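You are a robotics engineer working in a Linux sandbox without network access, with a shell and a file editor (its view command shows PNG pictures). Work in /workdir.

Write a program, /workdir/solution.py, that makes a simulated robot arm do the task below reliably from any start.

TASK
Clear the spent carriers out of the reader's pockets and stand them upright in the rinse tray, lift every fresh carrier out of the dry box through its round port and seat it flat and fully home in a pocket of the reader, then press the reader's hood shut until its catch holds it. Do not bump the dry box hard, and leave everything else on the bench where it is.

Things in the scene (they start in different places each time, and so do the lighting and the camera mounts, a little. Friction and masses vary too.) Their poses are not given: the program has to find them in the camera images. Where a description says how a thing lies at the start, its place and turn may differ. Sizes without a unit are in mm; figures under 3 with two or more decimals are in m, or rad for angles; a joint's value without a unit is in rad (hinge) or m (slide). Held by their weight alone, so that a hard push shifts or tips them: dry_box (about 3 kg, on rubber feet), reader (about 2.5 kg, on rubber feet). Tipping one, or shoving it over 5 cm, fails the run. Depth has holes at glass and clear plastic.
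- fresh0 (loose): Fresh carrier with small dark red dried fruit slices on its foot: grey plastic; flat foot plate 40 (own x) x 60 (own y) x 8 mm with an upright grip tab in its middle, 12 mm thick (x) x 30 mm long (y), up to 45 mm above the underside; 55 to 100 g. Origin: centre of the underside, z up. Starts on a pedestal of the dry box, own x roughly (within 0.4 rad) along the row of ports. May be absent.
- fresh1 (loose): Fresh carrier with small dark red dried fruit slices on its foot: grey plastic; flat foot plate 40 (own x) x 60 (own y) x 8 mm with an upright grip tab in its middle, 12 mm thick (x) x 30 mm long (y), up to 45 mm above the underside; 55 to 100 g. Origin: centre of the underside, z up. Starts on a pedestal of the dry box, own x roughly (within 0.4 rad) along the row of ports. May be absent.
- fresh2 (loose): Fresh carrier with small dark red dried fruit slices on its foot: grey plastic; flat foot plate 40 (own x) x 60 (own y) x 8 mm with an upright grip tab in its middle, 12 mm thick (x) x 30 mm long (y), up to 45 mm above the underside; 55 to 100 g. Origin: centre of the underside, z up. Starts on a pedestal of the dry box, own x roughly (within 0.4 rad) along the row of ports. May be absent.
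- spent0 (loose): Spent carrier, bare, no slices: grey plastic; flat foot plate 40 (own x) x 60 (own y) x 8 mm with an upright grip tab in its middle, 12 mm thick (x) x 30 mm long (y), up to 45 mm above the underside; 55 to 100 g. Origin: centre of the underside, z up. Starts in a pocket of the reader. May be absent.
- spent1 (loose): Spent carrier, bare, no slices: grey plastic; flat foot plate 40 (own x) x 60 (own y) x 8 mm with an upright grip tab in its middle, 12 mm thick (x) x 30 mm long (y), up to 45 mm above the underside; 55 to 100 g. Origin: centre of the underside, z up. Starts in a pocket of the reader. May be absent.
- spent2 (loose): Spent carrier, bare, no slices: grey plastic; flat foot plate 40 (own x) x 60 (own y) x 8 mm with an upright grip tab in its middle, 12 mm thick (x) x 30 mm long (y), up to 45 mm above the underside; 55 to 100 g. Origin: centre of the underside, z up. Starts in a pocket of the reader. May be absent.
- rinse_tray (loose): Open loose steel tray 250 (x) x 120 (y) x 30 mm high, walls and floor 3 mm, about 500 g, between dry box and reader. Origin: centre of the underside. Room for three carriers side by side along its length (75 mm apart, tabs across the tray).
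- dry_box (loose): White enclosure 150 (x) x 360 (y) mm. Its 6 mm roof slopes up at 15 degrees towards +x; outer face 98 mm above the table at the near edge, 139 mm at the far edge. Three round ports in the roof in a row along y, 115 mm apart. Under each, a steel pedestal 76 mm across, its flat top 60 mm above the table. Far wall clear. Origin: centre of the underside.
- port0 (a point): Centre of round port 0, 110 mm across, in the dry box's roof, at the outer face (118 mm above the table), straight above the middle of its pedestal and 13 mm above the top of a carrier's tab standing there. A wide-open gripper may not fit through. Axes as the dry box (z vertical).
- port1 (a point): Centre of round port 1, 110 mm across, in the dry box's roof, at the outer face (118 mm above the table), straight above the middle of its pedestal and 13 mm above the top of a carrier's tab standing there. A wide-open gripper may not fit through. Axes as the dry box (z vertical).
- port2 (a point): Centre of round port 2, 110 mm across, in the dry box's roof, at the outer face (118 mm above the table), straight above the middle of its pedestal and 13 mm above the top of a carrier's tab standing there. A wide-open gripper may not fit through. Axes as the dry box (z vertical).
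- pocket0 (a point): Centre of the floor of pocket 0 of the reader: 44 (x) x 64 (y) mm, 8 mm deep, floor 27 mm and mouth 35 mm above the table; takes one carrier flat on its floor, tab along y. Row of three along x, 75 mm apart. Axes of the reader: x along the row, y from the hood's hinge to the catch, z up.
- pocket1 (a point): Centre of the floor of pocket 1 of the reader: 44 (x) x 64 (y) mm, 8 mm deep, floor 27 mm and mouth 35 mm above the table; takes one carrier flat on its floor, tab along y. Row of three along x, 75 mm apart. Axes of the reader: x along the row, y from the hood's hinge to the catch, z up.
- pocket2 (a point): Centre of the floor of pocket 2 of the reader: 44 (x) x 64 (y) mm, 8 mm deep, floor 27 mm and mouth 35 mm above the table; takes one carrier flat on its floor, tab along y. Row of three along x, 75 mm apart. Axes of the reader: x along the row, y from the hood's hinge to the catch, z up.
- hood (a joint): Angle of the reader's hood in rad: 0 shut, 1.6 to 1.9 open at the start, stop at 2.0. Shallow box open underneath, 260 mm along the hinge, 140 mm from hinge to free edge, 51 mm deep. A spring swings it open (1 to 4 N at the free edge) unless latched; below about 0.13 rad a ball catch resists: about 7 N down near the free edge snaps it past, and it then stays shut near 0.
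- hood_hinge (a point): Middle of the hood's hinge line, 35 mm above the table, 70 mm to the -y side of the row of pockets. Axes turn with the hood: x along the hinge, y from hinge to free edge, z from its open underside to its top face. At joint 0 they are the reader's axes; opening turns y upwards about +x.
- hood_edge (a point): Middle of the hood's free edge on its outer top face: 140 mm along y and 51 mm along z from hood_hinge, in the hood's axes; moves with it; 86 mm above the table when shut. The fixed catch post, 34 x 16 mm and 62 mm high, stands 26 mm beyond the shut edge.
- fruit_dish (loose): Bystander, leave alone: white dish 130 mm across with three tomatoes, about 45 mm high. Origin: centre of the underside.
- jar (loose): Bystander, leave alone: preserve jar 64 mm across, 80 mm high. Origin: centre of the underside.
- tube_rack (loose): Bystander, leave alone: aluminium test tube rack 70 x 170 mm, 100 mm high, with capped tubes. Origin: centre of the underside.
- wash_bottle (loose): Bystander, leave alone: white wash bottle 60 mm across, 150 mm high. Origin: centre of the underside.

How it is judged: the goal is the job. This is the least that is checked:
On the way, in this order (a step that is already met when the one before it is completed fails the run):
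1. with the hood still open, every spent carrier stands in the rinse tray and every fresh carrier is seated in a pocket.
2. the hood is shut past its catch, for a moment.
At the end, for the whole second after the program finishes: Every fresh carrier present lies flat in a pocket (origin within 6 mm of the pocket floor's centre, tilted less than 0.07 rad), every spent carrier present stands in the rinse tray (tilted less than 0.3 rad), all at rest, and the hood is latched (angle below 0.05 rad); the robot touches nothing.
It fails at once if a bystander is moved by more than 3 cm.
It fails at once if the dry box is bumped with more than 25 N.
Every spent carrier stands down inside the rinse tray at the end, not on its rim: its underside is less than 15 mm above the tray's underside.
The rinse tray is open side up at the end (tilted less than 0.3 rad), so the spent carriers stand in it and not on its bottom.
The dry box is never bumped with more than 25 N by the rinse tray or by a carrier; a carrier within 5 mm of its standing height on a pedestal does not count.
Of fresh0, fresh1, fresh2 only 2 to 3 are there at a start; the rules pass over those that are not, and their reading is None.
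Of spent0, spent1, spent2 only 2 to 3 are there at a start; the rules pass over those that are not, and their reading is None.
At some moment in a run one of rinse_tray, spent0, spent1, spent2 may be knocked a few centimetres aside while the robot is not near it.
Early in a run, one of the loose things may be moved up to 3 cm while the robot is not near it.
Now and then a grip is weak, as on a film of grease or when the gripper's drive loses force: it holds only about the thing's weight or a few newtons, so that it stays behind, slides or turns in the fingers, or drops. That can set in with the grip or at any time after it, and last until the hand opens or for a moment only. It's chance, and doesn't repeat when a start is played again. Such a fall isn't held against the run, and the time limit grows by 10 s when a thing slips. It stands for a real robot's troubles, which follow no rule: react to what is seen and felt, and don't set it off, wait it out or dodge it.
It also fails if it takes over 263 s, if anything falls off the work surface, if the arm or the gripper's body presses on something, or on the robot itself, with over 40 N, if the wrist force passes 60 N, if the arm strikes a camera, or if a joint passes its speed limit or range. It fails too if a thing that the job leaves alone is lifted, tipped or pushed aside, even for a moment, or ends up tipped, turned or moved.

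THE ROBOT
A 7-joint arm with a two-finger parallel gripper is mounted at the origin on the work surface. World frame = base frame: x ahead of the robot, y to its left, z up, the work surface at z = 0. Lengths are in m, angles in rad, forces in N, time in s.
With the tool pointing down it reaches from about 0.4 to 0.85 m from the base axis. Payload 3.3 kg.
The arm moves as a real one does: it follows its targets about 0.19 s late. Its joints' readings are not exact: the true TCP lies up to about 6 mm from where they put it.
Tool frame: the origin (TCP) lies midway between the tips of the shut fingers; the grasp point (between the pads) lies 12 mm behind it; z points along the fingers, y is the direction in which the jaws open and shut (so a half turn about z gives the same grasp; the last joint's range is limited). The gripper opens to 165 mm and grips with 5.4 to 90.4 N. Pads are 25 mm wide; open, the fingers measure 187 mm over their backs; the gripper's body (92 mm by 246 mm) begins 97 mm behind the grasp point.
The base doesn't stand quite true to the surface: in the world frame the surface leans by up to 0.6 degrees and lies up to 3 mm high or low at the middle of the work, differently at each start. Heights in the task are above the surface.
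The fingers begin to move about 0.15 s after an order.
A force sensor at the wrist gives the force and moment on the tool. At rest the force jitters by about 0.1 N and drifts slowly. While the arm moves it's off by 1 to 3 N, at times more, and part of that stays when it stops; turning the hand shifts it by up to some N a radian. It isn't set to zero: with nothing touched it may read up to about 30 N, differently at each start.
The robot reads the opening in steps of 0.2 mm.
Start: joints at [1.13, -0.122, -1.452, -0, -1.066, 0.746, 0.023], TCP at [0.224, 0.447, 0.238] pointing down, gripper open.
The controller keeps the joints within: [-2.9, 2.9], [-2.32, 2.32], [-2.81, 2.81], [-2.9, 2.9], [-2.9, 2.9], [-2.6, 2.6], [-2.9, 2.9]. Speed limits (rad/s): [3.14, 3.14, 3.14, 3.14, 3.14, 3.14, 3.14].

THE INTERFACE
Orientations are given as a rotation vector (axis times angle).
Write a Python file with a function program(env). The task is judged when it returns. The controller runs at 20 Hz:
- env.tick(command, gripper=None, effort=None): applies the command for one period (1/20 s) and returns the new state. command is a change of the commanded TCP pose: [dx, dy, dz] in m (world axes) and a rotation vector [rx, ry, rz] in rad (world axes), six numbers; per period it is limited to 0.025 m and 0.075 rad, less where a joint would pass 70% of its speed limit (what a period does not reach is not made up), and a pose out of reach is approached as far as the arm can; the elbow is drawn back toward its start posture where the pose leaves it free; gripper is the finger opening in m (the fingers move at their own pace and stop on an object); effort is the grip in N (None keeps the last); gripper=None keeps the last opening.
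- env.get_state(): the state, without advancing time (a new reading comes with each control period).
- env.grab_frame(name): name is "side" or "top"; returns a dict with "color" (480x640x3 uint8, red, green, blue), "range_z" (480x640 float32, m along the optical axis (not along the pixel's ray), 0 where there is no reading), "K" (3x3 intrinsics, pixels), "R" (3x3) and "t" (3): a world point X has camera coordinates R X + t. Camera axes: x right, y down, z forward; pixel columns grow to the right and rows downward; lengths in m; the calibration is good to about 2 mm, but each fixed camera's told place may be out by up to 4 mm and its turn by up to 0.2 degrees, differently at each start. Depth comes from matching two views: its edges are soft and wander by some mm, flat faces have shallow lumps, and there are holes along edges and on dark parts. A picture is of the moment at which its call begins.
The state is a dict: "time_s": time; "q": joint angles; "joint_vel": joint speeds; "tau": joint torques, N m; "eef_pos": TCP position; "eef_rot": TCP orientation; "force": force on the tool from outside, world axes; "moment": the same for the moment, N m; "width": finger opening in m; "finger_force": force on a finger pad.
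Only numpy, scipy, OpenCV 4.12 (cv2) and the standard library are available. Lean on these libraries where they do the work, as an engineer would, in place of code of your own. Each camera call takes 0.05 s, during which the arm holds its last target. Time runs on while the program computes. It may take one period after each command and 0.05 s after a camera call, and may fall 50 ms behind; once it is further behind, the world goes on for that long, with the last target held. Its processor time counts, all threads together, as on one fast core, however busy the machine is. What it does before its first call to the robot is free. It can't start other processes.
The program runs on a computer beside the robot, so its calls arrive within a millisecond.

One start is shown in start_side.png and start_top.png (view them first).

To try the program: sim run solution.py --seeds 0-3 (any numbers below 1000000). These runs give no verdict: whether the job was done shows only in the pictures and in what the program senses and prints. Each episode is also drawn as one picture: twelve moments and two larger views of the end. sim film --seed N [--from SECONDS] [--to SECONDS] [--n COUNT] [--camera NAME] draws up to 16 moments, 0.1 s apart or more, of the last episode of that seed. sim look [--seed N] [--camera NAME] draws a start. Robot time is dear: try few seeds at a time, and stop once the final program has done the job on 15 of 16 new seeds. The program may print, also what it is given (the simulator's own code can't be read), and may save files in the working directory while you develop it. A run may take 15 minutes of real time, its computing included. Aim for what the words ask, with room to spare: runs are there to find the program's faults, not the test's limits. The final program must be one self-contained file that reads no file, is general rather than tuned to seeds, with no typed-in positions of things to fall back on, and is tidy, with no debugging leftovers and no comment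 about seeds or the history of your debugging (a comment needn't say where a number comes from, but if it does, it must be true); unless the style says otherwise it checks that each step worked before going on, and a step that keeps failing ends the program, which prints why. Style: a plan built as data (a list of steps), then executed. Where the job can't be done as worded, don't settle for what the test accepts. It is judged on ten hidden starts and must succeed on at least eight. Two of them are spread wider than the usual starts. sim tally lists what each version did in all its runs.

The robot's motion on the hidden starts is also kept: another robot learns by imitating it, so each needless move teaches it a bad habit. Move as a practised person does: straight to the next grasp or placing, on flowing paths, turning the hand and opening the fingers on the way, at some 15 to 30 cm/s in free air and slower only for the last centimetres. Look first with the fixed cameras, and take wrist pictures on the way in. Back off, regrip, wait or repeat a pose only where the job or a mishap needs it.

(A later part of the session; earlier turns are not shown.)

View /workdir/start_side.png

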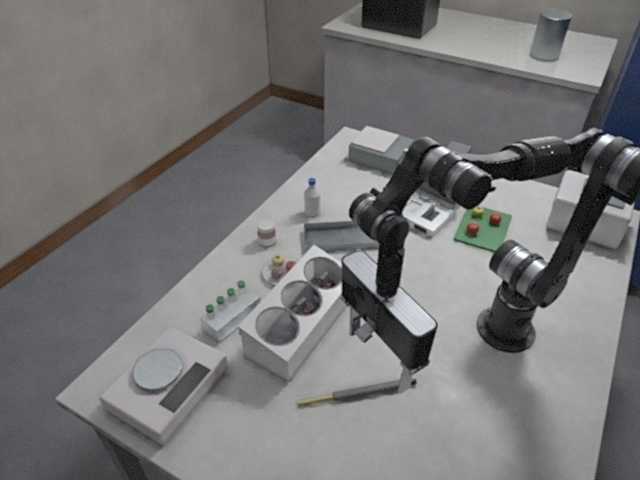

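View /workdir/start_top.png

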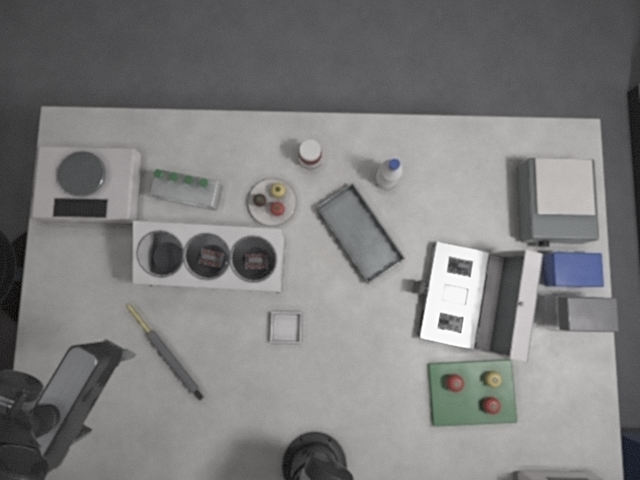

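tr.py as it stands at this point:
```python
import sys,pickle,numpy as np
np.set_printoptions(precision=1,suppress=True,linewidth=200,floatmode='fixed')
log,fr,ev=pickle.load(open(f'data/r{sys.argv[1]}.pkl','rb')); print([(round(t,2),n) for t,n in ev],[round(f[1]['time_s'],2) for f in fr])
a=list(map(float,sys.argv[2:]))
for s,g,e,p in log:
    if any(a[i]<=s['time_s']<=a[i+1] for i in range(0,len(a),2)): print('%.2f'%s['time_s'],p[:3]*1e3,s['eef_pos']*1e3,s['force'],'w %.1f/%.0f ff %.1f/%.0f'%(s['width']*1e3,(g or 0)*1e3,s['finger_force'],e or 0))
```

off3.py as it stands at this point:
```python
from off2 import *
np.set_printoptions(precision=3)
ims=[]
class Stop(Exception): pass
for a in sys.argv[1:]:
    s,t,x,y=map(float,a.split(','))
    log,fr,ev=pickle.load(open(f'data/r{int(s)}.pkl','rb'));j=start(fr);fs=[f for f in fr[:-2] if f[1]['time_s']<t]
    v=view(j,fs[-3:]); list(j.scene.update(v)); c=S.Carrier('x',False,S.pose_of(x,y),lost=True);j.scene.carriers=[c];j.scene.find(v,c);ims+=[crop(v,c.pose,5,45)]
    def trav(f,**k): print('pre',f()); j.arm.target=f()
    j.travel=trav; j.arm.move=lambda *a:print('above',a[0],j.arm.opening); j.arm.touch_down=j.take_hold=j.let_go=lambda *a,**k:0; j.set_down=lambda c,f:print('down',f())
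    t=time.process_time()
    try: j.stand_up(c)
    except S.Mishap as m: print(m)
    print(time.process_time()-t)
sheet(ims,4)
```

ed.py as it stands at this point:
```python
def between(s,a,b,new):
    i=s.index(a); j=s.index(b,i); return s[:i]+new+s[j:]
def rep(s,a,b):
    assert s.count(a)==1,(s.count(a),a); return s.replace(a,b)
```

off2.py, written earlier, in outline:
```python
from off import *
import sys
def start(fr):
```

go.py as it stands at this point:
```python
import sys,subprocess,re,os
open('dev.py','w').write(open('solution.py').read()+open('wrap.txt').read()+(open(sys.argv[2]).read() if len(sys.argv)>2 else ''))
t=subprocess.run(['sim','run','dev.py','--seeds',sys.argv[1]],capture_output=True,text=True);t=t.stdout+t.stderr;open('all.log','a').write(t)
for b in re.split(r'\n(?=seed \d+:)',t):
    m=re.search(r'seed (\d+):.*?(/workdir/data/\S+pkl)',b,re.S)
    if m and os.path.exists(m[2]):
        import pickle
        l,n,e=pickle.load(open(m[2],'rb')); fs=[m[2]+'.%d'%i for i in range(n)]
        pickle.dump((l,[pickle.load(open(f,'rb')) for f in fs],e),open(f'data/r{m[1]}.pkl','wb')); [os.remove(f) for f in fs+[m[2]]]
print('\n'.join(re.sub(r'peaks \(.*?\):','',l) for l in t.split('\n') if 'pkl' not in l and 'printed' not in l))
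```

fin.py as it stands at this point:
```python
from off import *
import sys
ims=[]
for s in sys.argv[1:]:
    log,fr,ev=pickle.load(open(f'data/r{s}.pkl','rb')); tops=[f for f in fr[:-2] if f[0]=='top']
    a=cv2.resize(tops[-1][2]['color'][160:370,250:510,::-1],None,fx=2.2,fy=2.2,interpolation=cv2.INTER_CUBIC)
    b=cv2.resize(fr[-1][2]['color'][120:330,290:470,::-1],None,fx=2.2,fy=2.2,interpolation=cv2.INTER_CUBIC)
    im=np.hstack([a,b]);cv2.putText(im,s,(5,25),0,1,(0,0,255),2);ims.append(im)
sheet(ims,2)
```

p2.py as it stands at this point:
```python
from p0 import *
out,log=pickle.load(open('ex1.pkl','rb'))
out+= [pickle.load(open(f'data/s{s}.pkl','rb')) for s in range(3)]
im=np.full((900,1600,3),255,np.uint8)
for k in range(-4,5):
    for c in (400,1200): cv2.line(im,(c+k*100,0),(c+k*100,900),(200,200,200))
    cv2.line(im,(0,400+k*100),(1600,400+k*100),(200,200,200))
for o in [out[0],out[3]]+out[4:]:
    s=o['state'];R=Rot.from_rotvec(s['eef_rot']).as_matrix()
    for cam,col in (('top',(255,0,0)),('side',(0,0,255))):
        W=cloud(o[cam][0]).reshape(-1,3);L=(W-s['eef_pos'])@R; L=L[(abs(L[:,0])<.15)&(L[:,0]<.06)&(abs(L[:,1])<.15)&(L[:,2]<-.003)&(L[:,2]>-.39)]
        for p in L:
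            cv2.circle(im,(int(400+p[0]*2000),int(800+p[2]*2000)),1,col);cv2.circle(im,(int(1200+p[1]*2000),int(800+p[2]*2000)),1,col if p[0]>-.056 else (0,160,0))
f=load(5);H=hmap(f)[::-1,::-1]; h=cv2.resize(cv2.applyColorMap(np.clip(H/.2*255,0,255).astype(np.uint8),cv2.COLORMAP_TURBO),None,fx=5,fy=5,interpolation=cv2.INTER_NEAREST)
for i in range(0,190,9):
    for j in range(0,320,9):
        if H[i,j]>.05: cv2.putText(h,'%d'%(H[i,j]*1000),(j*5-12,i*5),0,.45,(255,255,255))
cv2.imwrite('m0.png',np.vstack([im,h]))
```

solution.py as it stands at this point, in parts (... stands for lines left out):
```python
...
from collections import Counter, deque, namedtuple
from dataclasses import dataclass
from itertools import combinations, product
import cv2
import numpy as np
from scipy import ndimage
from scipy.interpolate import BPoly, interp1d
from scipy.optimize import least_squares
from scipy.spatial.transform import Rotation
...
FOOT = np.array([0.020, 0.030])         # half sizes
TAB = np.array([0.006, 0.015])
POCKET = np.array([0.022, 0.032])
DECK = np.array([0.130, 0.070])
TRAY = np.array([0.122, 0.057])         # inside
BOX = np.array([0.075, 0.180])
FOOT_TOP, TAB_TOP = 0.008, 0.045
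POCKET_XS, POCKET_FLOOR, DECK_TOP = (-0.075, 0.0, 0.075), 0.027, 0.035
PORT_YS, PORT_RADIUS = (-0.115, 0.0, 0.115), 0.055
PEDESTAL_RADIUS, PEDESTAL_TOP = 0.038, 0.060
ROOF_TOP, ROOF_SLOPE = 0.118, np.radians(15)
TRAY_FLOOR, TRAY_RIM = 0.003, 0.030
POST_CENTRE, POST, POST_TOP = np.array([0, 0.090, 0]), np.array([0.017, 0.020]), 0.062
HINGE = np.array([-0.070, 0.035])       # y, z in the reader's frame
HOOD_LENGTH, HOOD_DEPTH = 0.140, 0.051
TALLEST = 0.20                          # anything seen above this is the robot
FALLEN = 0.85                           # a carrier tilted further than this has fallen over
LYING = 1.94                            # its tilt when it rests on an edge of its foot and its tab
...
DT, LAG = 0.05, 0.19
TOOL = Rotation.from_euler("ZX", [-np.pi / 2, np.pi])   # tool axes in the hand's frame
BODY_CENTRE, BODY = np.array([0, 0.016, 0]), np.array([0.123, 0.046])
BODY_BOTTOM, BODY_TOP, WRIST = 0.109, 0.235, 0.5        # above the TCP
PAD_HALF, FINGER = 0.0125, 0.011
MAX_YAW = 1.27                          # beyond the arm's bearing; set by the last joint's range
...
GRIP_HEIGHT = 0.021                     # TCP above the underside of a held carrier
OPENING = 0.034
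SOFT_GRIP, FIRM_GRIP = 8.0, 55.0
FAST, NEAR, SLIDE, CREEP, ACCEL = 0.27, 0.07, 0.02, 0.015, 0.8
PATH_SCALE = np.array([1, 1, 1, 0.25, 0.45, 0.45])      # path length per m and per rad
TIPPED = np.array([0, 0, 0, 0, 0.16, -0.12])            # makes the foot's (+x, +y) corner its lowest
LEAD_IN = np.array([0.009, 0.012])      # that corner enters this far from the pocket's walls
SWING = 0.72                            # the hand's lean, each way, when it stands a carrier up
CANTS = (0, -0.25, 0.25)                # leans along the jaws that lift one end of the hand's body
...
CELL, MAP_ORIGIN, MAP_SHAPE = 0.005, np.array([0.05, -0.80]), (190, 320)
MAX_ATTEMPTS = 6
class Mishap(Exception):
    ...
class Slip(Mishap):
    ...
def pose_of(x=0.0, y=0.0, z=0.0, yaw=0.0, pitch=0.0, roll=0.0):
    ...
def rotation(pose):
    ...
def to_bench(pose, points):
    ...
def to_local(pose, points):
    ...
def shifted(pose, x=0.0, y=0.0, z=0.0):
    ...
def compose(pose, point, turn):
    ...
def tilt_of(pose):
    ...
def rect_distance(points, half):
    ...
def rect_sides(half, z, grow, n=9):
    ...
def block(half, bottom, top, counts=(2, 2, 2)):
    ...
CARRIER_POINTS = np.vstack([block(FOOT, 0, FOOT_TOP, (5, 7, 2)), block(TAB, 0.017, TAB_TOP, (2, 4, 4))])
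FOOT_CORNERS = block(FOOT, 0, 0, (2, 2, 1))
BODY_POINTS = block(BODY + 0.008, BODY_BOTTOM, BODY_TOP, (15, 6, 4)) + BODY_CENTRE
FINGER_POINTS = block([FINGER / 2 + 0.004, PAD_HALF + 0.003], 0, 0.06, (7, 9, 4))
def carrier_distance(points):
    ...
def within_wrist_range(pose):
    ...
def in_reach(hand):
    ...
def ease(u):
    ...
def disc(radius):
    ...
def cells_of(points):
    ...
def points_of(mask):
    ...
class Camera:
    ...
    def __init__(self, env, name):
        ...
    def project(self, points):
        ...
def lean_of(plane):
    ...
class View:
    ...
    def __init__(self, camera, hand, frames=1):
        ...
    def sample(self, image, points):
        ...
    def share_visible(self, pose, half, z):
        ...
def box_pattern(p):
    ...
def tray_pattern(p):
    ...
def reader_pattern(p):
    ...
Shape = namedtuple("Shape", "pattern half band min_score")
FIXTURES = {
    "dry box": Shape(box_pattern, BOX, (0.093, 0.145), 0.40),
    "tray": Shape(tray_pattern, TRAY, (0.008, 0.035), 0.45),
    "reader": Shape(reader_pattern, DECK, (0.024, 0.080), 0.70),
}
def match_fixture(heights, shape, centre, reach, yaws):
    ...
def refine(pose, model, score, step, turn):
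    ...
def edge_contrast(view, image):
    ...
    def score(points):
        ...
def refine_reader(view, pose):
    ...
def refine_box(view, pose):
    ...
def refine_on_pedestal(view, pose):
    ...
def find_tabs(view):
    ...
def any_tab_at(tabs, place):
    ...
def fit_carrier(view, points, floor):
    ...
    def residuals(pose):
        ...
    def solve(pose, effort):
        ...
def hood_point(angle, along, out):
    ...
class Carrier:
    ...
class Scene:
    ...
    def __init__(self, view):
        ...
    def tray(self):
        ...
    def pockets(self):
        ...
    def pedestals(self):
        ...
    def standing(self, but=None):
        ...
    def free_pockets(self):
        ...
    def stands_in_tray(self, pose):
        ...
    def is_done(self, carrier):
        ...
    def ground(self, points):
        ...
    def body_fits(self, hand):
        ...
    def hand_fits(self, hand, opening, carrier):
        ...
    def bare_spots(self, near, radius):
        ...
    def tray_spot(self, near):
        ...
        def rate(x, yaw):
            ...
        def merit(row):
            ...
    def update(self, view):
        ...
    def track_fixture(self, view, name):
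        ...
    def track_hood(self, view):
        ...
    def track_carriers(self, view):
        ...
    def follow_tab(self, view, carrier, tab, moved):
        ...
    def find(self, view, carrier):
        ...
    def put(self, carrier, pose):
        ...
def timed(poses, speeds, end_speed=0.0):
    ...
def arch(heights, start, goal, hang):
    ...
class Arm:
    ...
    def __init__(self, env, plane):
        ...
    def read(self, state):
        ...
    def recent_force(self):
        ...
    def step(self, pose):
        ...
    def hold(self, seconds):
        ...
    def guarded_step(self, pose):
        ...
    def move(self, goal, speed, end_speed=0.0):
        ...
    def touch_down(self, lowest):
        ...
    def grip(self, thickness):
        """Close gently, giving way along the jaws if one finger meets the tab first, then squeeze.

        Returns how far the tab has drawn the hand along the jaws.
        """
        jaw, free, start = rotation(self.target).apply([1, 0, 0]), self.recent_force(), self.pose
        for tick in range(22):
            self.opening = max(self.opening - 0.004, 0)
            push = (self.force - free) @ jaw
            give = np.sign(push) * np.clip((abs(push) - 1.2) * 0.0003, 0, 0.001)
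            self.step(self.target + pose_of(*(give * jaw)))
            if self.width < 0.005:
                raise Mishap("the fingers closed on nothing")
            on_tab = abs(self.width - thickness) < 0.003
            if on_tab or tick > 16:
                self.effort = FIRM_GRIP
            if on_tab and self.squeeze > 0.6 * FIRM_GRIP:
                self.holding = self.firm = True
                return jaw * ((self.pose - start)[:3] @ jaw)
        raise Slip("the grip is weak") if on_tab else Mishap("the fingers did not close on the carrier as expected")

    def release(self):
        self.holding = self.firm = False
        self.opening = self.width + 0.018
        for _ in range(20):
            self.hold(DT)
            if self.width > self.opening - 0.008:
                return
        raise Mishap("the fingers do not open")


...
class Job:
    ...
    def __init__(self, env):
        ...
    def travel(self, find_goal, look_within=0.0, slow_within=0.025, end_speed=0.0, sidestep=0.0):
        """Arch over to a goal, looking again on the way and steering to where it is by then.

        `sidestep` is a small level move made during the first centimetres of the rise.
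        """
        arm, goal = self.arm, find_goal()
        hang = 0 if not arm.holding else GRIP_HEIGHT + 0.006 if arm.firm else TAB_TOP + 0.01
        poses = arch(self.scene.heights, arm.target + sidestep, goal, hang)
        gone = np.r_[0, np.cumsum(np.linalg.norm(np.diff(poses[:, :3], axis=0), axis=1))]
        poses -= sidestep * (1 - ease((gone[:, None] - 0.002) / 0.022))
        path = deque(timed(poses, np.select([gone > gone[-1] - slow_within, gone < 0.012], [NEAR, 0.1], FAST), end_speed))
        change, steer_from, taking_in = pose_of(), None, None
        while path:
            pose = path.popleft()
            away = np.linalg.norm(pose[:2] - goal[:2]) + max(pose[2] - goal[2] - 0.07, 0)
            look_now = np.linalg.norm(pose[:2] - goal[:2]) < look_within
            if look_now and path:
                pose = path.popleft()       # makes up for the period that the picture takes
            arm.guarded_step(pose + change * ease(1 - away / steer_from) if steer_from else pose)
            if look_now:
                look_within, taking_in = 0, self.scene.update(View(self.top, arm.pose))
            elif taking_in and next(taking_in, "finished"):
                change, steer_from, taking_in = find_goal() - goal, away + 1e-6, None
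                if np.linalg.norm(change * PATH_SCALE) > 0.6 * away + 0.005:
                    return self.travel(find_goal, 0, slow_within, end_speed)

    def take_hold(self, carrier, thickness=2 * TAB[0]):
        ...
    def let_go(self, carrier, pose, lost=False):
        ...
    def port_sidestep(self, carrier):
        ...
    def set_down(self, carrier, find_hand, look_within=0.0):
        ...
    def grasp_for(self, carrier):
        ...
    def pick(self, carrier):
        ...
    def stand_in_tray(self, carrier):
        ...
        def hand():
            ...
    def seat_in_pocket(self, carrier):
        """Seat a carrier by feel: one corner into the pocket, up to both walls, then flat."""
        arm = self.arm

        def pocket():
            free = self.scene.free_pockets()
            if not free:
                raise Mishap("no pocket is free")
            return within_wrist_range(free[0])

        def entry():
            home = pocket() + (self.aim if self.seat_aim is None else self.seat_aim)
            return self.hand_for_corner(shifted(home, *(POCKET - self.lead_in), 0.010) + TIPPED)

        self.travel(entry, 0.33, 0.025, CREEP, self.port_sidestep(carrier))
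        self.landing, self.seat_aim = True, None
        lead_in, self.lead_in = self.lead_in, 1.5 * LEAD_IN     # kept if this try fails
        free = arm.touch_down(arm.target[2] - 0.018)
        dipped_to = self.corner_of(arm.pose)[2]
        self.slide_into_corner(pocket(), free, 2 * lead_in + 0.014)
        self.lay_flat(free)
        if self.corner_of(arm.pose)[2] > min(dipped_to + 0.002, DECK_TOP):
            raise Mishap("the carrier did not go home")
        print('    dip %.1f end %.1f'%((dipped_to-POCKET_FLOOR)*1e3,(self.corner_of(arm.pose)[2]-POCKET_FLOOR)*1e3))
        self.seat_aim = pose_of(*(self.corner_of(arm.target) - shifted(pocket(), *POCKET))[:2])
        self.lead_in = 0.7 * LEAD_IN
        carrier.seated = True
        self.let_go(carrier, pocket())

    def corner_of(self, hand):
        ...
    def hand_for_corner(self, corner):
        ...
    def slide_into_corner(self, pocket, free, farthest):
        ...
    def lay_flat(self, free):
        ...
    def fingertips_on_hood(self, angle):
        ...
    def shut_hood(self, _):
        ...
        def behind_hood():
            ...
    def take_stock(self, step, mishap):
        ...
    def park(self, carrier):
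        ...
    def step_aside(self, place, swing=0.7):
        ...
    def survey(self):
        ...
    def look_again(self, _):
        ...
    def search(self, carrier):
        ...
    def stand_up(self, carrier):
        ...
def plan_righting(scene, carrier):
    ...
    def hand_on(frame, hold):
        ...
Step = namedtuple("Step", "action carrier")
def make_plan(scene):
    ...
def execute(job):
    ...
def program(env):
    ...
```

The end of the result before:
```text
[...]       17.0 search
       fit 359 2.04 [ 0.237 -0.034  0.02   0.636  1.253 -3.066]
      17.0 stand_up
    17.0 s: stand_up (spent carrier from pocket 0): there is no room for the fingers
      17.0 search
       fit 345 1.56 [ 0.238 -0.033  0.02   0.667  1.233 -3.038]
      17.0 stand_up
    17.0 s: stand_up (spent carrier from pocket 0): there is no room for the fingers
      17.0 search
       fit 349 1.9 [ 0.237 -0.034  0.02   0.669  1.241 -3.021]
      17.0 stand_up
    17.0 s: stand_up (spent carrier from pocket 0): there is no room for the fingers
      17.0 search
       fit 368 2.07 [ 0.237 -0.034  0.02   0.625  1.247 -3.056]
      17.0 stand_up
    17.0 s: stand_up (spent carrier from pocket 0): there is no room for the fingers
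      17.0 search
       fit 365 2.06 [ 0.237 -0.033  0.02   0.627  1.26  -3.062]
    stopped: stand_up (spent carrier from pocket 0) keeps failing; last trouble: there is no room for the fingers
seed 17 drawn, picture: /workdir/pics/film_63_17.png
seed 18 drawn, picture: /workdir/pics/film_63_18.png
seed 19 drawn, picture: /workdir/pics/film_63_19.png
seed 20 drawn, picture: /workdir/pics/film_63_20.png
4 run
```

```bash
cd /workdir; python3 tr.py 18 117.4 118.7 81.6 82.9 | cut -c1-150;python3 tr.py 17 86.2 87.5 | cut -c1-150; python3 off3.py 17,81.8,.5,.07 17,90.25,.48,.08 18,76.7,.5,-.12; python3 - <<'E'
import pickle,numpy as np
log,fr,ev=pickle.load(open('data/r18.pkl','rb'));print([l[3] for l in log if abs(l[0]['time_s']-118)<.03])
E
```

View /workdir/m0.png

```text
[(0.15, 'pick'), (4.47, 'take_hold'), (14.43, 'search'), (16.57, 'stand_up'), (20.48, 'take_hold'), (26.68, 'search'), (29.13, 'stand_up'), (33.52, 't
81.63 [ 494.5 -121.5   14.7] [ 494.9 -121.0   13.4] [-4.9 -7.3  7.8] w 84.1/84 ff 3.8/8
81.68 [ 494.5 -121.5   18.3] [ 494.9 -121.0   13.3] [-6.6 -5.8 12.4] w 84.1/84 ff 6.2/8
81.73 [ 494.5 -121.5   18.3] [ 495.0 -121.1   13.3] [-6.9 -5.8 12.8] w 84.1/80 ff 6.3/8
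81.78 [ 494.5 -121.5   18.3] [ 494.9 -121.1   13.3] [-6.7 -5.5 12.8] w 84.1/76 ff 6.4/8
81.83 [ 494.5 -121.5   18.3] [ 494.9 -121.1   13.3] [-6.7 -5.6 12.7] w 84.1/72 ff 6.3/8
81.88 [ 494.5 -121.5   18.3] [ 494.0 -121.7   13.0] [-7.5 -4.4  7.4] w 81.5/68 ff 3.3/8
81.93 [ 494.5 -121.5   18.3] [ 494.3 -122.7   13.0] [-2.5 -8.2  0.0] w 78.1/64 ff 0.0/8
81.98 [ 494.5 -121.5   18.3] [ 494.4 -122.3   13.0] [-2.7 -6.8  0.1] w 74.2/60 ff 0.0/8
82.03 [ 494.5 -121.5   18.3] [ 494.7 -121.9   13.1] [-2.0 -7.0  1.5] w 70.4/56 ff 0.2/8
82.08 [ 494.6 -121.5   18.3] [ 494.8 -121.3   13.0] [-3.9 -7.2  0.6] w 66.4/52 ff 5.1/8
82.13 [ 494.6 -121.5   18.3] [ 494.9 -121.0   13.0] [-2.6 -5.9  0.7] w 65.9/48 ff 7.6/8
82.18 [ 494.6 -121.5   18.3] [ 494.9 -121.0   13.0] [-3.0 -6.8  0.5] w 65.9/44 ff 7.6/8
82.23 [ 494.6 -121.5   18.3] [ 494.9 -121.0   13.0] [-2.9 -6.9  0.4] w 65.9/40 ff 7.6/8
82.28 [ 494.6 -121.5   18.3] [ 494.9 -121.0   13.0] [-3.0 -6.9  0.3] w 65.9/36 ff 7.6/8
82.33 [ 494.6 -121.5   18.3] [ 494.9 -121.0   13.0] [-3.0 -6.7  0.6] w 65.9/32 ff 7.6/8
82.38 [ 494.6 -121.5   18.3] [ 494.9 -121.0   13.0] [-3.1 -6.9  0.5] w 65.9/28 ff 7.6/8
82.43 [ 494.6 -121.5   18.3] [ 494.9 -121.0   13.0] [-3.0 -6.9  0.5] w 65.9/24 ff 7.6/8
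82.48 [ 494.6 -121.5   18.3] [ 494.9 -121.0   13.0] [-3.0 -7.1  0.6] w 65.9/20 ff 7.6/8
82.53 [ 494.6 -121.5   18.3] [ 494.9 -121.0   13.0] [-2.8 -7.1  0.7] w 65.9/16 ff 7.6/8
82.58 [ 494.6 -121.5   18.3] [ 494.8 -121.0   13.0] [-2.6 -7.1  0.4] w 65.9/12 ff 7.6/8
82.63 [ 494.6 -121.5   18.3] [ 494.8 -120.9   13.1] [-2.8 -7.0  0.1] w 64.4/8 ff 52.4/55
82.68 [ 494.6 -121.5   18.3] [ 494.7 -120.9   13.1] [-2.8 -6.7 -0.1] w 64.4/4 ff 52.3/55
82.73 [ 494.6 -121.5   18.3] [ 494.6 -120.9   13.1] [-2.8 -6.8 -0.3] w 64.4/0 ff 52.3/55
82.78 [ 494.6 -121.5   18.3] [ 494.6 -120.9   13.2] [-2.8 -6.8 -0.4] w 64.4/0 ff 52.3/55
82.83 [ 494.6 -121.5   18.3] [ 494.6 -120.9   13.2] [-3.0 -6.9 -0.6] w 64.4/82 ff 52.3/55
82.88 [ 494.6 -121.5   18.3] [ 494.6 -120.9   13.2] [-3.1 -6.8 -0.5] w 64.4/82 ff 52.3/55
117.43 [465.6 -56.2  25.1] [465.8 -56.1  33.6] [-3.2 -7.3  0.3] w 34.0/34 ff 0.0/8
117.48 [465.6 -56.2  22.4] [465.9 -56.0  30.0] [-3.2 -7.1 -0.1] w 34.0/34 ff 0.0/8
117.53 [465.6 -56.2  21.3] [465.9 -56.0  26.5] [-2.8 -7.4 -0.3] w 34.0/34 ff 0.0/8
117.58 [465.6 -56.2  21.3] [465.8 -55.9  23.3] [-3.2 -7.1 -0.5] w 34.0/30 ff 0.0/8
117.63 [465.6 -56.2  21.3] [465.6 -55.8  20.7] [-3.0 -7.0 -0.4] w 34.0/26 ff 0.0/8
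117.68 [465.6 -56.2  21.3] [465.5 -55.8  19.0] [-3.1 -7.1 -0.3] w 34.0/22 ff 0.0/8
117.73 [465.6 -56.2  21.3] [465.6 -55.8  18.1] [-3.1 -7.2 -0.3] w 31.5/18 ff 0.0/8
117.78 [465.6 -56.2  21.3] [465.8 -55.8  17.5] [-2.9 -7.4 -0.2] w 28.1/14 ff 0.0/8
117.83 [465.6 -56.2  21.3] [465.9 -55.9  17.2] [-2.9 -7.4  0.1] w 24.3/10 ff 0.0/8
117.88 [465.6 -56.2  21.3] [465.9 -55.9  17.1] [-3.0 -7.7 -0.1] w 20.3/6 ff 0.1/8
117.93 [465.6 -56.2  21.3] [465.9 -55.9  17.0] [-4.7 -7.8  3.7] w 17.1/2 ff 7.6/8
117.98 [465.6 -56.2  21.3] [466.1 -55.9  17.1] [-3.7 -7.4  3.5] w 16.9/0 ff 7.6/8
118.03 [465.6 -56.2  21.3] [466.2 -55.9  17.1] [-3.6 -7.3  3.7] w 16.9/0 ff 7.6/8
118.08 [465.6 -56.2  21.3] [466.1 -56.0  17.1] [-3.9 -7.4  3.5] w 16.9/0 ff 7.6/8
118.13 [465.6 -56.2  21.3] [466.2 -56.0  17.1] [-4.0 -7.2  3.8] w 16.9/0 ff 7.6/8
118.18 [465.6 -56.2  21.3] [466.2 -55.9  17.0] [-4.0 -7.3  4.3] w 17.1/0 ff 7.7/8
118.23 [465.6 -56.2  21.3] [466.3 -55.9  17.0] [-4.1 -7.2  4.7] w 17.1/0 ff 7.8/8
118.28 [465.6 -56.2  21.3] [466.3 -55.9  17.0] [-4.3 -7.0  5.1] w 17.1/0 ff 7.8/8
118.33 [465.6 -56.2  21.3] [466.3 -55.9  16.9] [-4.3 -7.1  5.2] w 17.1/0 ff 7.9/8
118.38 [465.6 -56.2  21.3] [466.3 -55.9  16.9] [-4.2 -7.0  5.5] w 17.1/0 ff 7.9/8
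118.43 [465.6 -56.2  21.3] [466.4 -55.8  16.9] [-4.2 -7.0  5.6] w 17.1/0 ff 8.0/8
118.48 [465.6 -56.2  21.3] [466.8 -56.1  17.5] [-5.6 -8.0 18.9] w 15.3/0 ff 50.2/55
118.53 [465.9 -56.0  21.4] [466.8 -56.1  17.5] [-6.5 -8.2 18.0] w 15.3/0 ff 49.9/55
118.58 [465.9 -56.0  21.4] [466.8 -56.1  17.5] [-6.8 -8.3 17.9] w 15.3/0 ff 49.9/55
118.63 [465.9 -56.0  21.4] [466.8 -56.1  17.5] [-6.7 -8.4 17.8] w 15.3/0 ff 49.9/55
118.68 [465.9 -56.0  21.4] [466.8 -56.1  17.5] [-6.9 -8.4 17.7] w 15.3/33 ff 49.8/55
[(0.15, 'pick'), (4.52, 'take_hold'), (14.97, 'search'), (17.07, 'stand_up'), (21.57, 'take_hold'), (26.67, 'search'), (29.52, 'stand_up'), (34.02, 't
86.24 [521.6  75.5  21.4] [521.5  75.1  32.4] [ 7.9  1.1 -2.4] w 84.1/84 ff 0.0/8
86.29 [521.6  75.5  20.6] [521.5  75.1  31.6] [ 7.8  1.2 -2.2] w 84.1/84 ff 0.0/8
86.34 [521.6  75.5  20.6] [521.4  75.1  30.8] [ 7.7  0.8 -2.3] w 84.1/80 ff 0.0/8
86.39 [521.6  75.5  20.6] [521.4  75.2  30.1] [ 7.7  1.1 -2.3] w 84.1/76 ff 0.0/8
86.44 [521.6  75.5  20.6] [521.4  75.2  29.6] [ 7.6  1.3 -2.5] w 84.1/72 ff 0.0/8
86.49 [521.6  75.5  20.6] [521.4  75.2  29.3] [ 7.7  1.2 -2.3] w 81.5/68 ff 0.0/8
86.54 [521.6  75.5  20.6] [521.4  75.2  29.1] [ 7.7  1.1 -2.1] w 78.1/64 ff 0.0/8
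86.59 [521.6  75.5  20.6] [521.4  75.2  29.0] [ 7.7  1.1 -2.1] w 74.2/60 ff 0.0/8
86.64 [521.6  75.5  20.6] [521.4  75.2  29.0] [ 7.5  1.1 -2.2] w 70.4/56 ff 0.0/8
86.69 [521.6  75.5  20.6] [521.4  75.2  28.9] [ 7.7  1.0 -2.3] w 66.2/52 ff 0.0/8
86.74 [521.6  75.5  20.6] [521.6  75.2  28.9] [ 7.8  0.9 -2.4] w 62.3/48 ff 0.1/8
86.79 [521.6  75.5  20.6] [521.6  75.2  28.9] [ 7.8  0.9 -1.2] w 58.3/44 ff 1.5/55
86.84 [521.6  75.5  20.6] [521.9  75.2  29.1] [8.9 0.8 3.0] w 54.4/40 ff 5.9/55
86.89 [521.6  75.5  20.6] [522.3  75.1  29.2] [9.8 0.8 8.2] w 50.6/36 ff 12.5/55
86.94 [521.6  75.5  20.6] [522.9  74.9  29.4] [10.7  0.8 13.9] w 46.8/32 ff 21.5/55
86.99 [521.6  75.5  20.6] [523.5  74.5  29.9] [11.3  1.1 16.9] w 42.8/28 ff 26.8/55
87.04 [521.6  75.5  20.6] [524.1  74.1  30.6] [11.2  1.9 18.2] w 39.1/24 ff 34.0/55
87.09 [521.5  75.5  20.7] [524.3  74.0  31.5] [11.7 -1.2 22.9] w 35.3/20 ff 39.2/55
87.14 [521.4  75.5  20.7] [524.5  74.0  32.3] [11.8 -1.2 24.8] w 32.2/16 ff 49.4/55
87.19 [521.1  75.6  20.8] [524.6  74.0  32.6] [11.9 -1.1 24.0] w 31.1/12 ff 49.6/55
87.24 [520.9  75.6  20.8] [524.6  74.0  32.7] [12.1 -1.1 23.6] w 31.0/8 ff 49.9/55
87.29 [520.9  75.6  20.8] [524.5  74.0  32.9] [11.7 -0.9 22.9] w 30.6/4 ff 49.3/55
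87.34 [520.7  75.7  20.9] [524.5  74.0  33.0] [11.6 -0.7 21.7] w 30.4/0 ff 48.7/55
87.39 [520.6  75.7  20.9] [524.4  74.0  33.1] [11.4 -0.6 20.7] w 30.4/0 ff 48.2/55
87.44 [520.6  75.7  20.9] [524.5  74.0  33.2] [11.8 -0.8 22.4] w 30.1/48 ff 49.2/55
87.49 [520.6  75.7  20.9] [524.4  74.0  33.4] [11.7 -0.6 21.8] w 29.7/48 ff 48.9/55
   fit 292 1.9 [ 0.516  0.074  0.019 -1.85   1.222  3.095]
pre [ 0.527  0.075  0.066 -0.235  0.266  0.02 ]
above [ 0.517  0.078  0.028 -0.235  0.266  0.02 ] 0.08399999999999999
down [ 0.631  0.024  0.022 -0.235  0.    -0.   ]
0.11808070599999998
   fit 292 1.9 [ 0.516  0.074  0.019 -1.85   1.222  3.095]
pre [ 0.527  0.075  0.066 -0.235  0.266  0.02 ]
above [ 0.517  0.078  0.028 -0.235  0.266  0.02 ] 0.08399999999999999
down [ 0.631  0.024  0.022 -0.235  0.    -0.   ]
0.12305069200000007
   fit 292 2.12 [ 0.496 -0.126  0.02  -0.984  1.205 -2.997]
pre [ 0.484 -0.127  0.066  0.452 -0.302  0.007]
above [ 0.494 -0.122  0.028  0.452 -0.302  0.007] 0.08399999999999999
down [ 0.394 -0.122  0.022 -1.948  0.     0.   ]
0.01538803799999977
[array([ 0.46564959, -0.05620835,  0.02131088,  0.75008541, -0.25      ,
        0.        ])]
```

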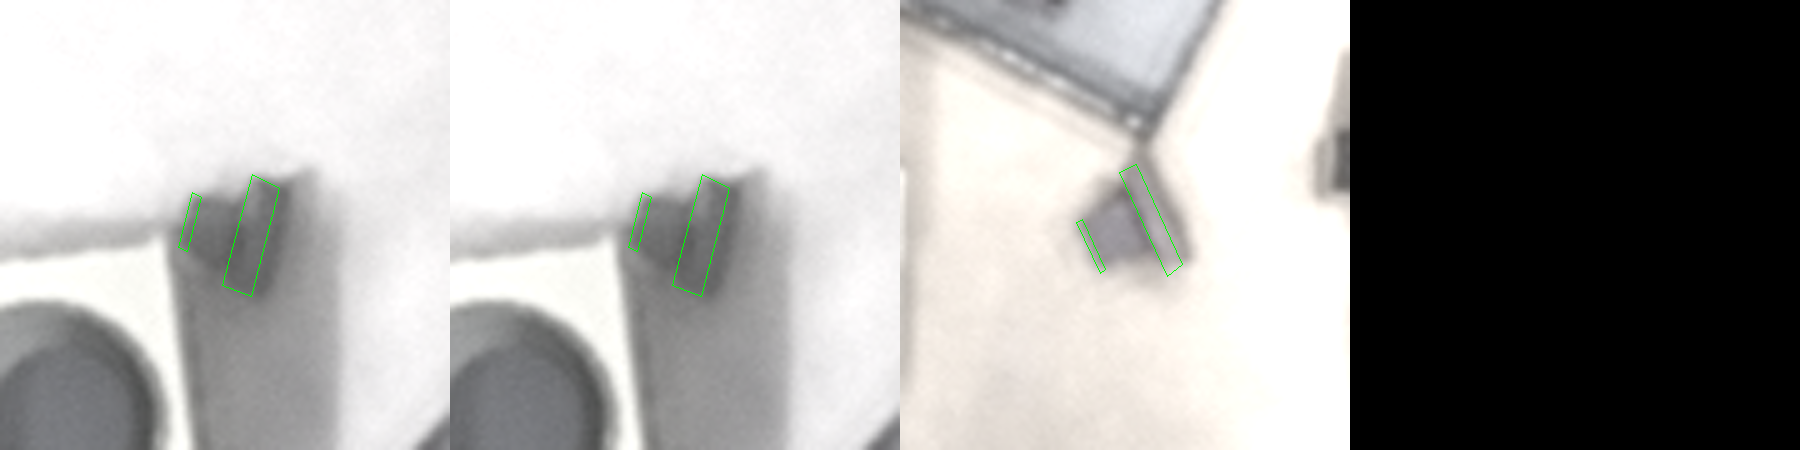

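```bash
cd /workdir; python3 - <<'E'
from ed import *
import re
s=open('solution.py').read()
s=between(s,"        jaw, free, start = rotation(self.target)","    def release",'''        jaw, free, start = rotation(self.target).apply([1, 0, 0]), self.recent_force(), self.pose
        for tick in range(26):
            self.opening = max(self.opening - 0.004, 0)
            push, lift = (self.force - free) @ jaw, (self.force - free)[2]
            give = np.sign(push) * max(abs(push) - 1.2, 0) * jaw + [0, 0, max(lift - 3, 0) / 2]
            self.step(self.target + pose_of(*np.clip(0.0003 * give, -0.001, 0.001)))
            if self.width < 0.005:
                raise Mishap("the fingers closed on nothing")
            stalled = tick > 16             # on a carrier that sits crooked between the pads
            closed = abs(self.width - thickness) < (0.006 if stalled else 0.003)
            if closed or stalled:
                self.effort = FIRM_GRIP
            if closed and self.squeeze > 0.6 * FIRM_GRIP:
                self.holding = self.firm = True
                return jaw * ((self.pose - start)[:3] @ jaw)
        raise Slip("the grip is weak") if closed else Mishap("the fingers did not close on the carrier")

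''')
s=re.sub(r"\n +print\(' +(fit|dip|lid).*","",s)
s=rep(s,"dipped_to + 0.002","dipped_to + 0.0032")
s=rep(s,"        while path:\n            pose = path.popleft()\n","        while path or taking_in:\n            pose = path.popleft() if path else goal\n")
open('solution.py','w').write(s)
E
cat > off5.py <<'E'
from off2 import *
import glob
np.set_printoptions(precision=1)
D=[];ft=S.Scene.follow_tab
for s in (3,4,8,9,10,11,12,13,14,15,16,18,19):
    log,fr,ev=pickle.load(open(f'data/r{s}.pkl','rb'));j=start(fr);v=view(j,[[f for f in fr[:-2] if f[0]=='top'][-1]])
    print(s,[S.to_local(p,t[:3])*1e3 for t in S.find_tabs(v) for p in j.scene.pockets() if np.linalg.norm((t-p)[:3])<.03],(S.refine_reader(v,j.scene.reader)-j.scene.reader)[[0,1,3]]*1e3)
r=np.random.default_rng(0)
for s in range(16):
    e=Env(pickle.load(open(f'data/s{s}.pkl','rb')));j=S.Job(e);sc=j.scene;v=S.View(j.top,j.arm.pose);o=[]
    for m in (.008,.018,.03):
        a=r.random()*6.3;d=S.pose_of(m*np.cos(a),m*np.sin(a));F=[c for c in sc.carriers if c.fresh];p0=[c.pose.copy() for c in F];b0=sc.box.copy();f0=sc.fixtures['dry box'].copy()
        for c in F:c.pose=c.pose+d
        sc.box=sc.box+d;sc.fixtures['dry box']=f0+d;t0=sc.tray.copy();sc.fixtures['tray']=t0+d
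        S.print=lambda *a:0; list(sc.update(v));o.append(np.array([max(np.linalg.norm((c.pose-p)[:2])+c.lost for c,p in zip(F,p0)),np.linalg.norm((sc.box-b0)[:2]),np.linalg.norm((sc.tray-t0)[:2]),len(sc.carriers)/1e3])*1e3)
        sc.box=b0;sc.fixtures.update({'dry box':f0,'tray':t0})
    print(s,*o)
E
python3 off5.py; python3 go.py 100-107
```

```text
3 [array([0.4, 1.1, 0.2]), array([2.7, 2.8, 0.5])] [ 0.   0.5 -3.8]
4 [array([ 2.2,  4.9, -2.2]), array([ 0.7,  2.9, -1.9])] [0.4 0.  0. ]
8 [array([ 2. ,  3.8, -1.2]), array([ 3.7,  2.1, -1.9])] [0.  0.5 0. ]
9 [array([ 2. ,  2.2, -1.7]), array([ 0.2,  2.8, -1. ])] [ 0.   0.5 -3.8]
10 [array([ 3.4,  1.7, -1.6]), array([ 1.6,  1.4, -0.1])] [0.7 0.5 0. ]
11 [array([ 1. , -0.8, -1.6]), array([ 4. ,  0.9, -2.1]), array([ 2. ,  4.2, -0.9])] [ 0.7  0.5 -3.8]
12 [array([ 2.3,  1.1, -2.3]), array([-0.5,  3.3, -0.4])] [-0.4 -0.5  3.8]
13 [array([1.4, 1.5, 1.2]), array([-1.3,  2.2,  1.2]), array([ 1.5,  2.7, -0.9])] [0.  0.5 0. ]
14 [array([-0.4,  3.7, -2.1]), array([-0.5,  4.4, -2.1])] [0.  0.5 3.8]
15 [array([ 1.4,  5.2, -1.7]), array([1.6, 6. , 0.8])] [ 0.   0.7 -6.3]
16 [array([ 2.8,  3.1, -1.8]), array([ 0.8,  3.8, -0.7]), array([ 2.6,  2.4, -0.3])] [ 0.   0.5 -3.8]
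18 [array([ 2.9,  1.4, -0.3]), array([-1.5,  5.5, -1.9])] [0.  0.5 0. ]
19 [array([-1.9,  2.4, -1.6]), array([-0.5,  5.2, -1.8])] [-0.8  0.5 -3.8]
0 [0.2 0.  0.  4. ] [0. 0. 0. 4.] [0. 0. 0. 4.]
1 [0.5 0.  0.  5. ] [0. 0. 0. 5.] [0. 0. 0. 5.]
2 [0.5 8.  0.  4. ] [0. 0. 0. 4.] [ 0. 30.  0.  5.]
3 [0.2 0.  0.  5. ] [0. 0. 0. 5.] [0. 0. 0. 5.]
4 [0.5 8.  0.  4. ] [0. 0. 0. 4.] [0. 0. 0. 4.]
5 [0.4 8.  0.  4. ] [0.  0.4 0.  4. ] [0.  0.4 0.  4. ]
6 [0.2 8.  0.  5. ] [18. 18.  0.  5.] [0. 0. 0. 5.]
7 [0.9 0.  0.  6. ] [ 0. 18.  0.  6.] [ 0. 30.  0.  6.]
8 [0.5 0.  0.  5. ] [0. 0. 0. 5.] [0. 0. 0. 5.]
9 [0.3 0.  0.  5. ] [0. 0. 0. 5.] [0. 0. 0. 5.]
10 [0.3 0.  0.  4. ] [0. 0. 0. 4.] [0. 0. 0. 4.]
11 [0.6 0.3 0.  5. ] [0.  0.3 0.  5. ] [0.  0.3 0.  5. ]
12 [0.7 0.  0.  4. ] [0. 0. 0. 4.] [0. 0. 0. 4.]
13 [0.2 0.  0.  6. ] [0. 0. 0. 6.] [0. 0. 0. 6.]
14 [0.2 0.5 0.  4. ] [0.  0.5 0.  4. ] [0.  0.5 0.  4. ]
15 [0.6 0.5 0.  4. ] [0.  0.5 0.  4. ] [0.  0.5 0.  4. ]
seed 100: ran (58.47 s, 0.22 s of it while the program computed)
   {'wrist_N': 12.22, 'joint_speed': 0.35}
      23.8-29.9 seat aim [2. 0. 0.] seat [ 1.6 -3.7  0. ]
      33.7-40.0 seat aim [2. 0. 0.] seat [ 2.9 -3.2  0. ]
      44.1-50.8 seat aim [2. 0. 0.] seat [ 2.1 -4.   0. ]
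    done: carriers swapped and hood latched
seed 101: ran (47.98 s, 0.28 s of it while the program computed)
   {'wrist_N': 12.93, 'joint_speed': 0.33}
    12.9 s: stand_in_tray (spent carrier from pocket 2): the grip went weak
      22.1-28.7 seat aim [ 0.5 -0.   0. ] seat [ 1.5 -1.4  0. ]
      33.0-40.2 seat aim [ 0.5 -0.   0. ] seat [ 0.9 -0.   0. ]
    the tray has moved
    done: carriers swapped and hood latched
seed 102: ran (52.88 s, 0.23 s of it while the program computed)
   {'wrist_N': 15.19, 'joint_speed': 0.33}
      17.3-23.4 seat aim [-1.7 -0.   0. ] seat [-0.1 -2.3  0. ]
      27.3-33.7 seat aim [-1.7 -0.   0. ] seat [ 0.4 -2.1  0. ]
      38.0-44.9 seat aim [-1.7 -0.   0. ] seat [-1.1 -3.6  0. ]
    done: carriers swapped and hood latched
seed 103: ran (61.9 s, 0.3 s of it while the program computed)
   {'wrist_N': 12.31, 'joint_speed': 0.33}
    18.8 s: stand_in_tray (spent carrier from pocket 2): the grip went weak
      26.4-32.7 seat aim [-0.  0.  0.] seat [1.6 0.3 0. ]
      36.6-43.1 seat aim [-0.  0.  0.] seat [2.2 0.9 0. ]
      47.4-54.2 seat aim [-0.  0.  0.] seat [3.  1.1 0. ]
    done: carriers swapped and hood latched
seed 104: ran (53.09 s, 0.19 s of it while the program computed)
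   {'wrist_N': 10.67, 'joint_speed': 0.33}
    5.5 s: stand_in_tray (spent carrier from pocket 0): the grip went weak
      26.9-33.4 seat aim [ 2.7 -0.   0. ] seat [ 2.3 -5.8  0. ]
      38.0-45.3 seat aim [ 2.7 -0.   0. ] seat [ 4.  -3.4  0. ]
    the tray has moved
    done: carriers swapped and hood latched
seed 105: ran (41.77 s, 0.27 s of it while the program computed)
   {'wrist_N': 13.75, 'joint_speed': 0.27}
    12.1 s: stand_in_tray (spent carrier from pocket 2): the grip went weak
      18.5-24.3 seat aim [ 0.3 -0.   0. ] seat [ 2.  -3.1  0. ]
      27.9-34.0 seat aim [ 0.3 -0.   0. ] seat [-0.1 -4.4  0. ]
    done: carriers swapped and hood latched
seed 106: ran (55.24 s, 0.44 s of it while the program computed)
   {'wrist_N': 11.56, 'joint_speed': 0.41}
      20.2-26.7 seat aim [-0.1 -0.   0. ] seat [0.1 1.3 0. ]
    32.3 s: seat_in_pocket (fresh carrier from port 1): the grip went weak
      32.3 park
      36.0 search
      41.6-47.6 seat aim [-0.1 -0.   0. ] seat [0.5 4.3 0. ]
    the tray has moved
    done: carriers swapped and hood latched
seed 107: ran (47.64 s, 0.19 s of it while the program computed)
   {'wrist_N': 17.59, 'joint_speed': 0.35}
      22.5-28.6 seat aim [2.1 0.  0. ] seat [ 3.3 -5.4  0. ]
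      32.9-40.0 seat aim [2.1 0.  0. ] seat [ 1.7 -4.8  0. ]
    done: carriers swapped and hood latched
seed 100 drawn, picture: /workdir/pics/film_71_100.png
seed 101 drawn, picture: /workdir/pics/film_71_101.png
seed 102 drawn, picture: /workdir/pics/film_71_102.png
seed 103 drawn, picture: /workdir/pics/film_71_103.png
seed 104 drawn, picture: /workdir/pics/film_71_104.png
seed 105 drawn, picture: /workdir/pics/film_71_105.png
seed 106 drawn, picture: /workdir/pics/film_71_106.png
seed 107 drawn, picture: /workdir/pics/film_71_107.png
8 run
```

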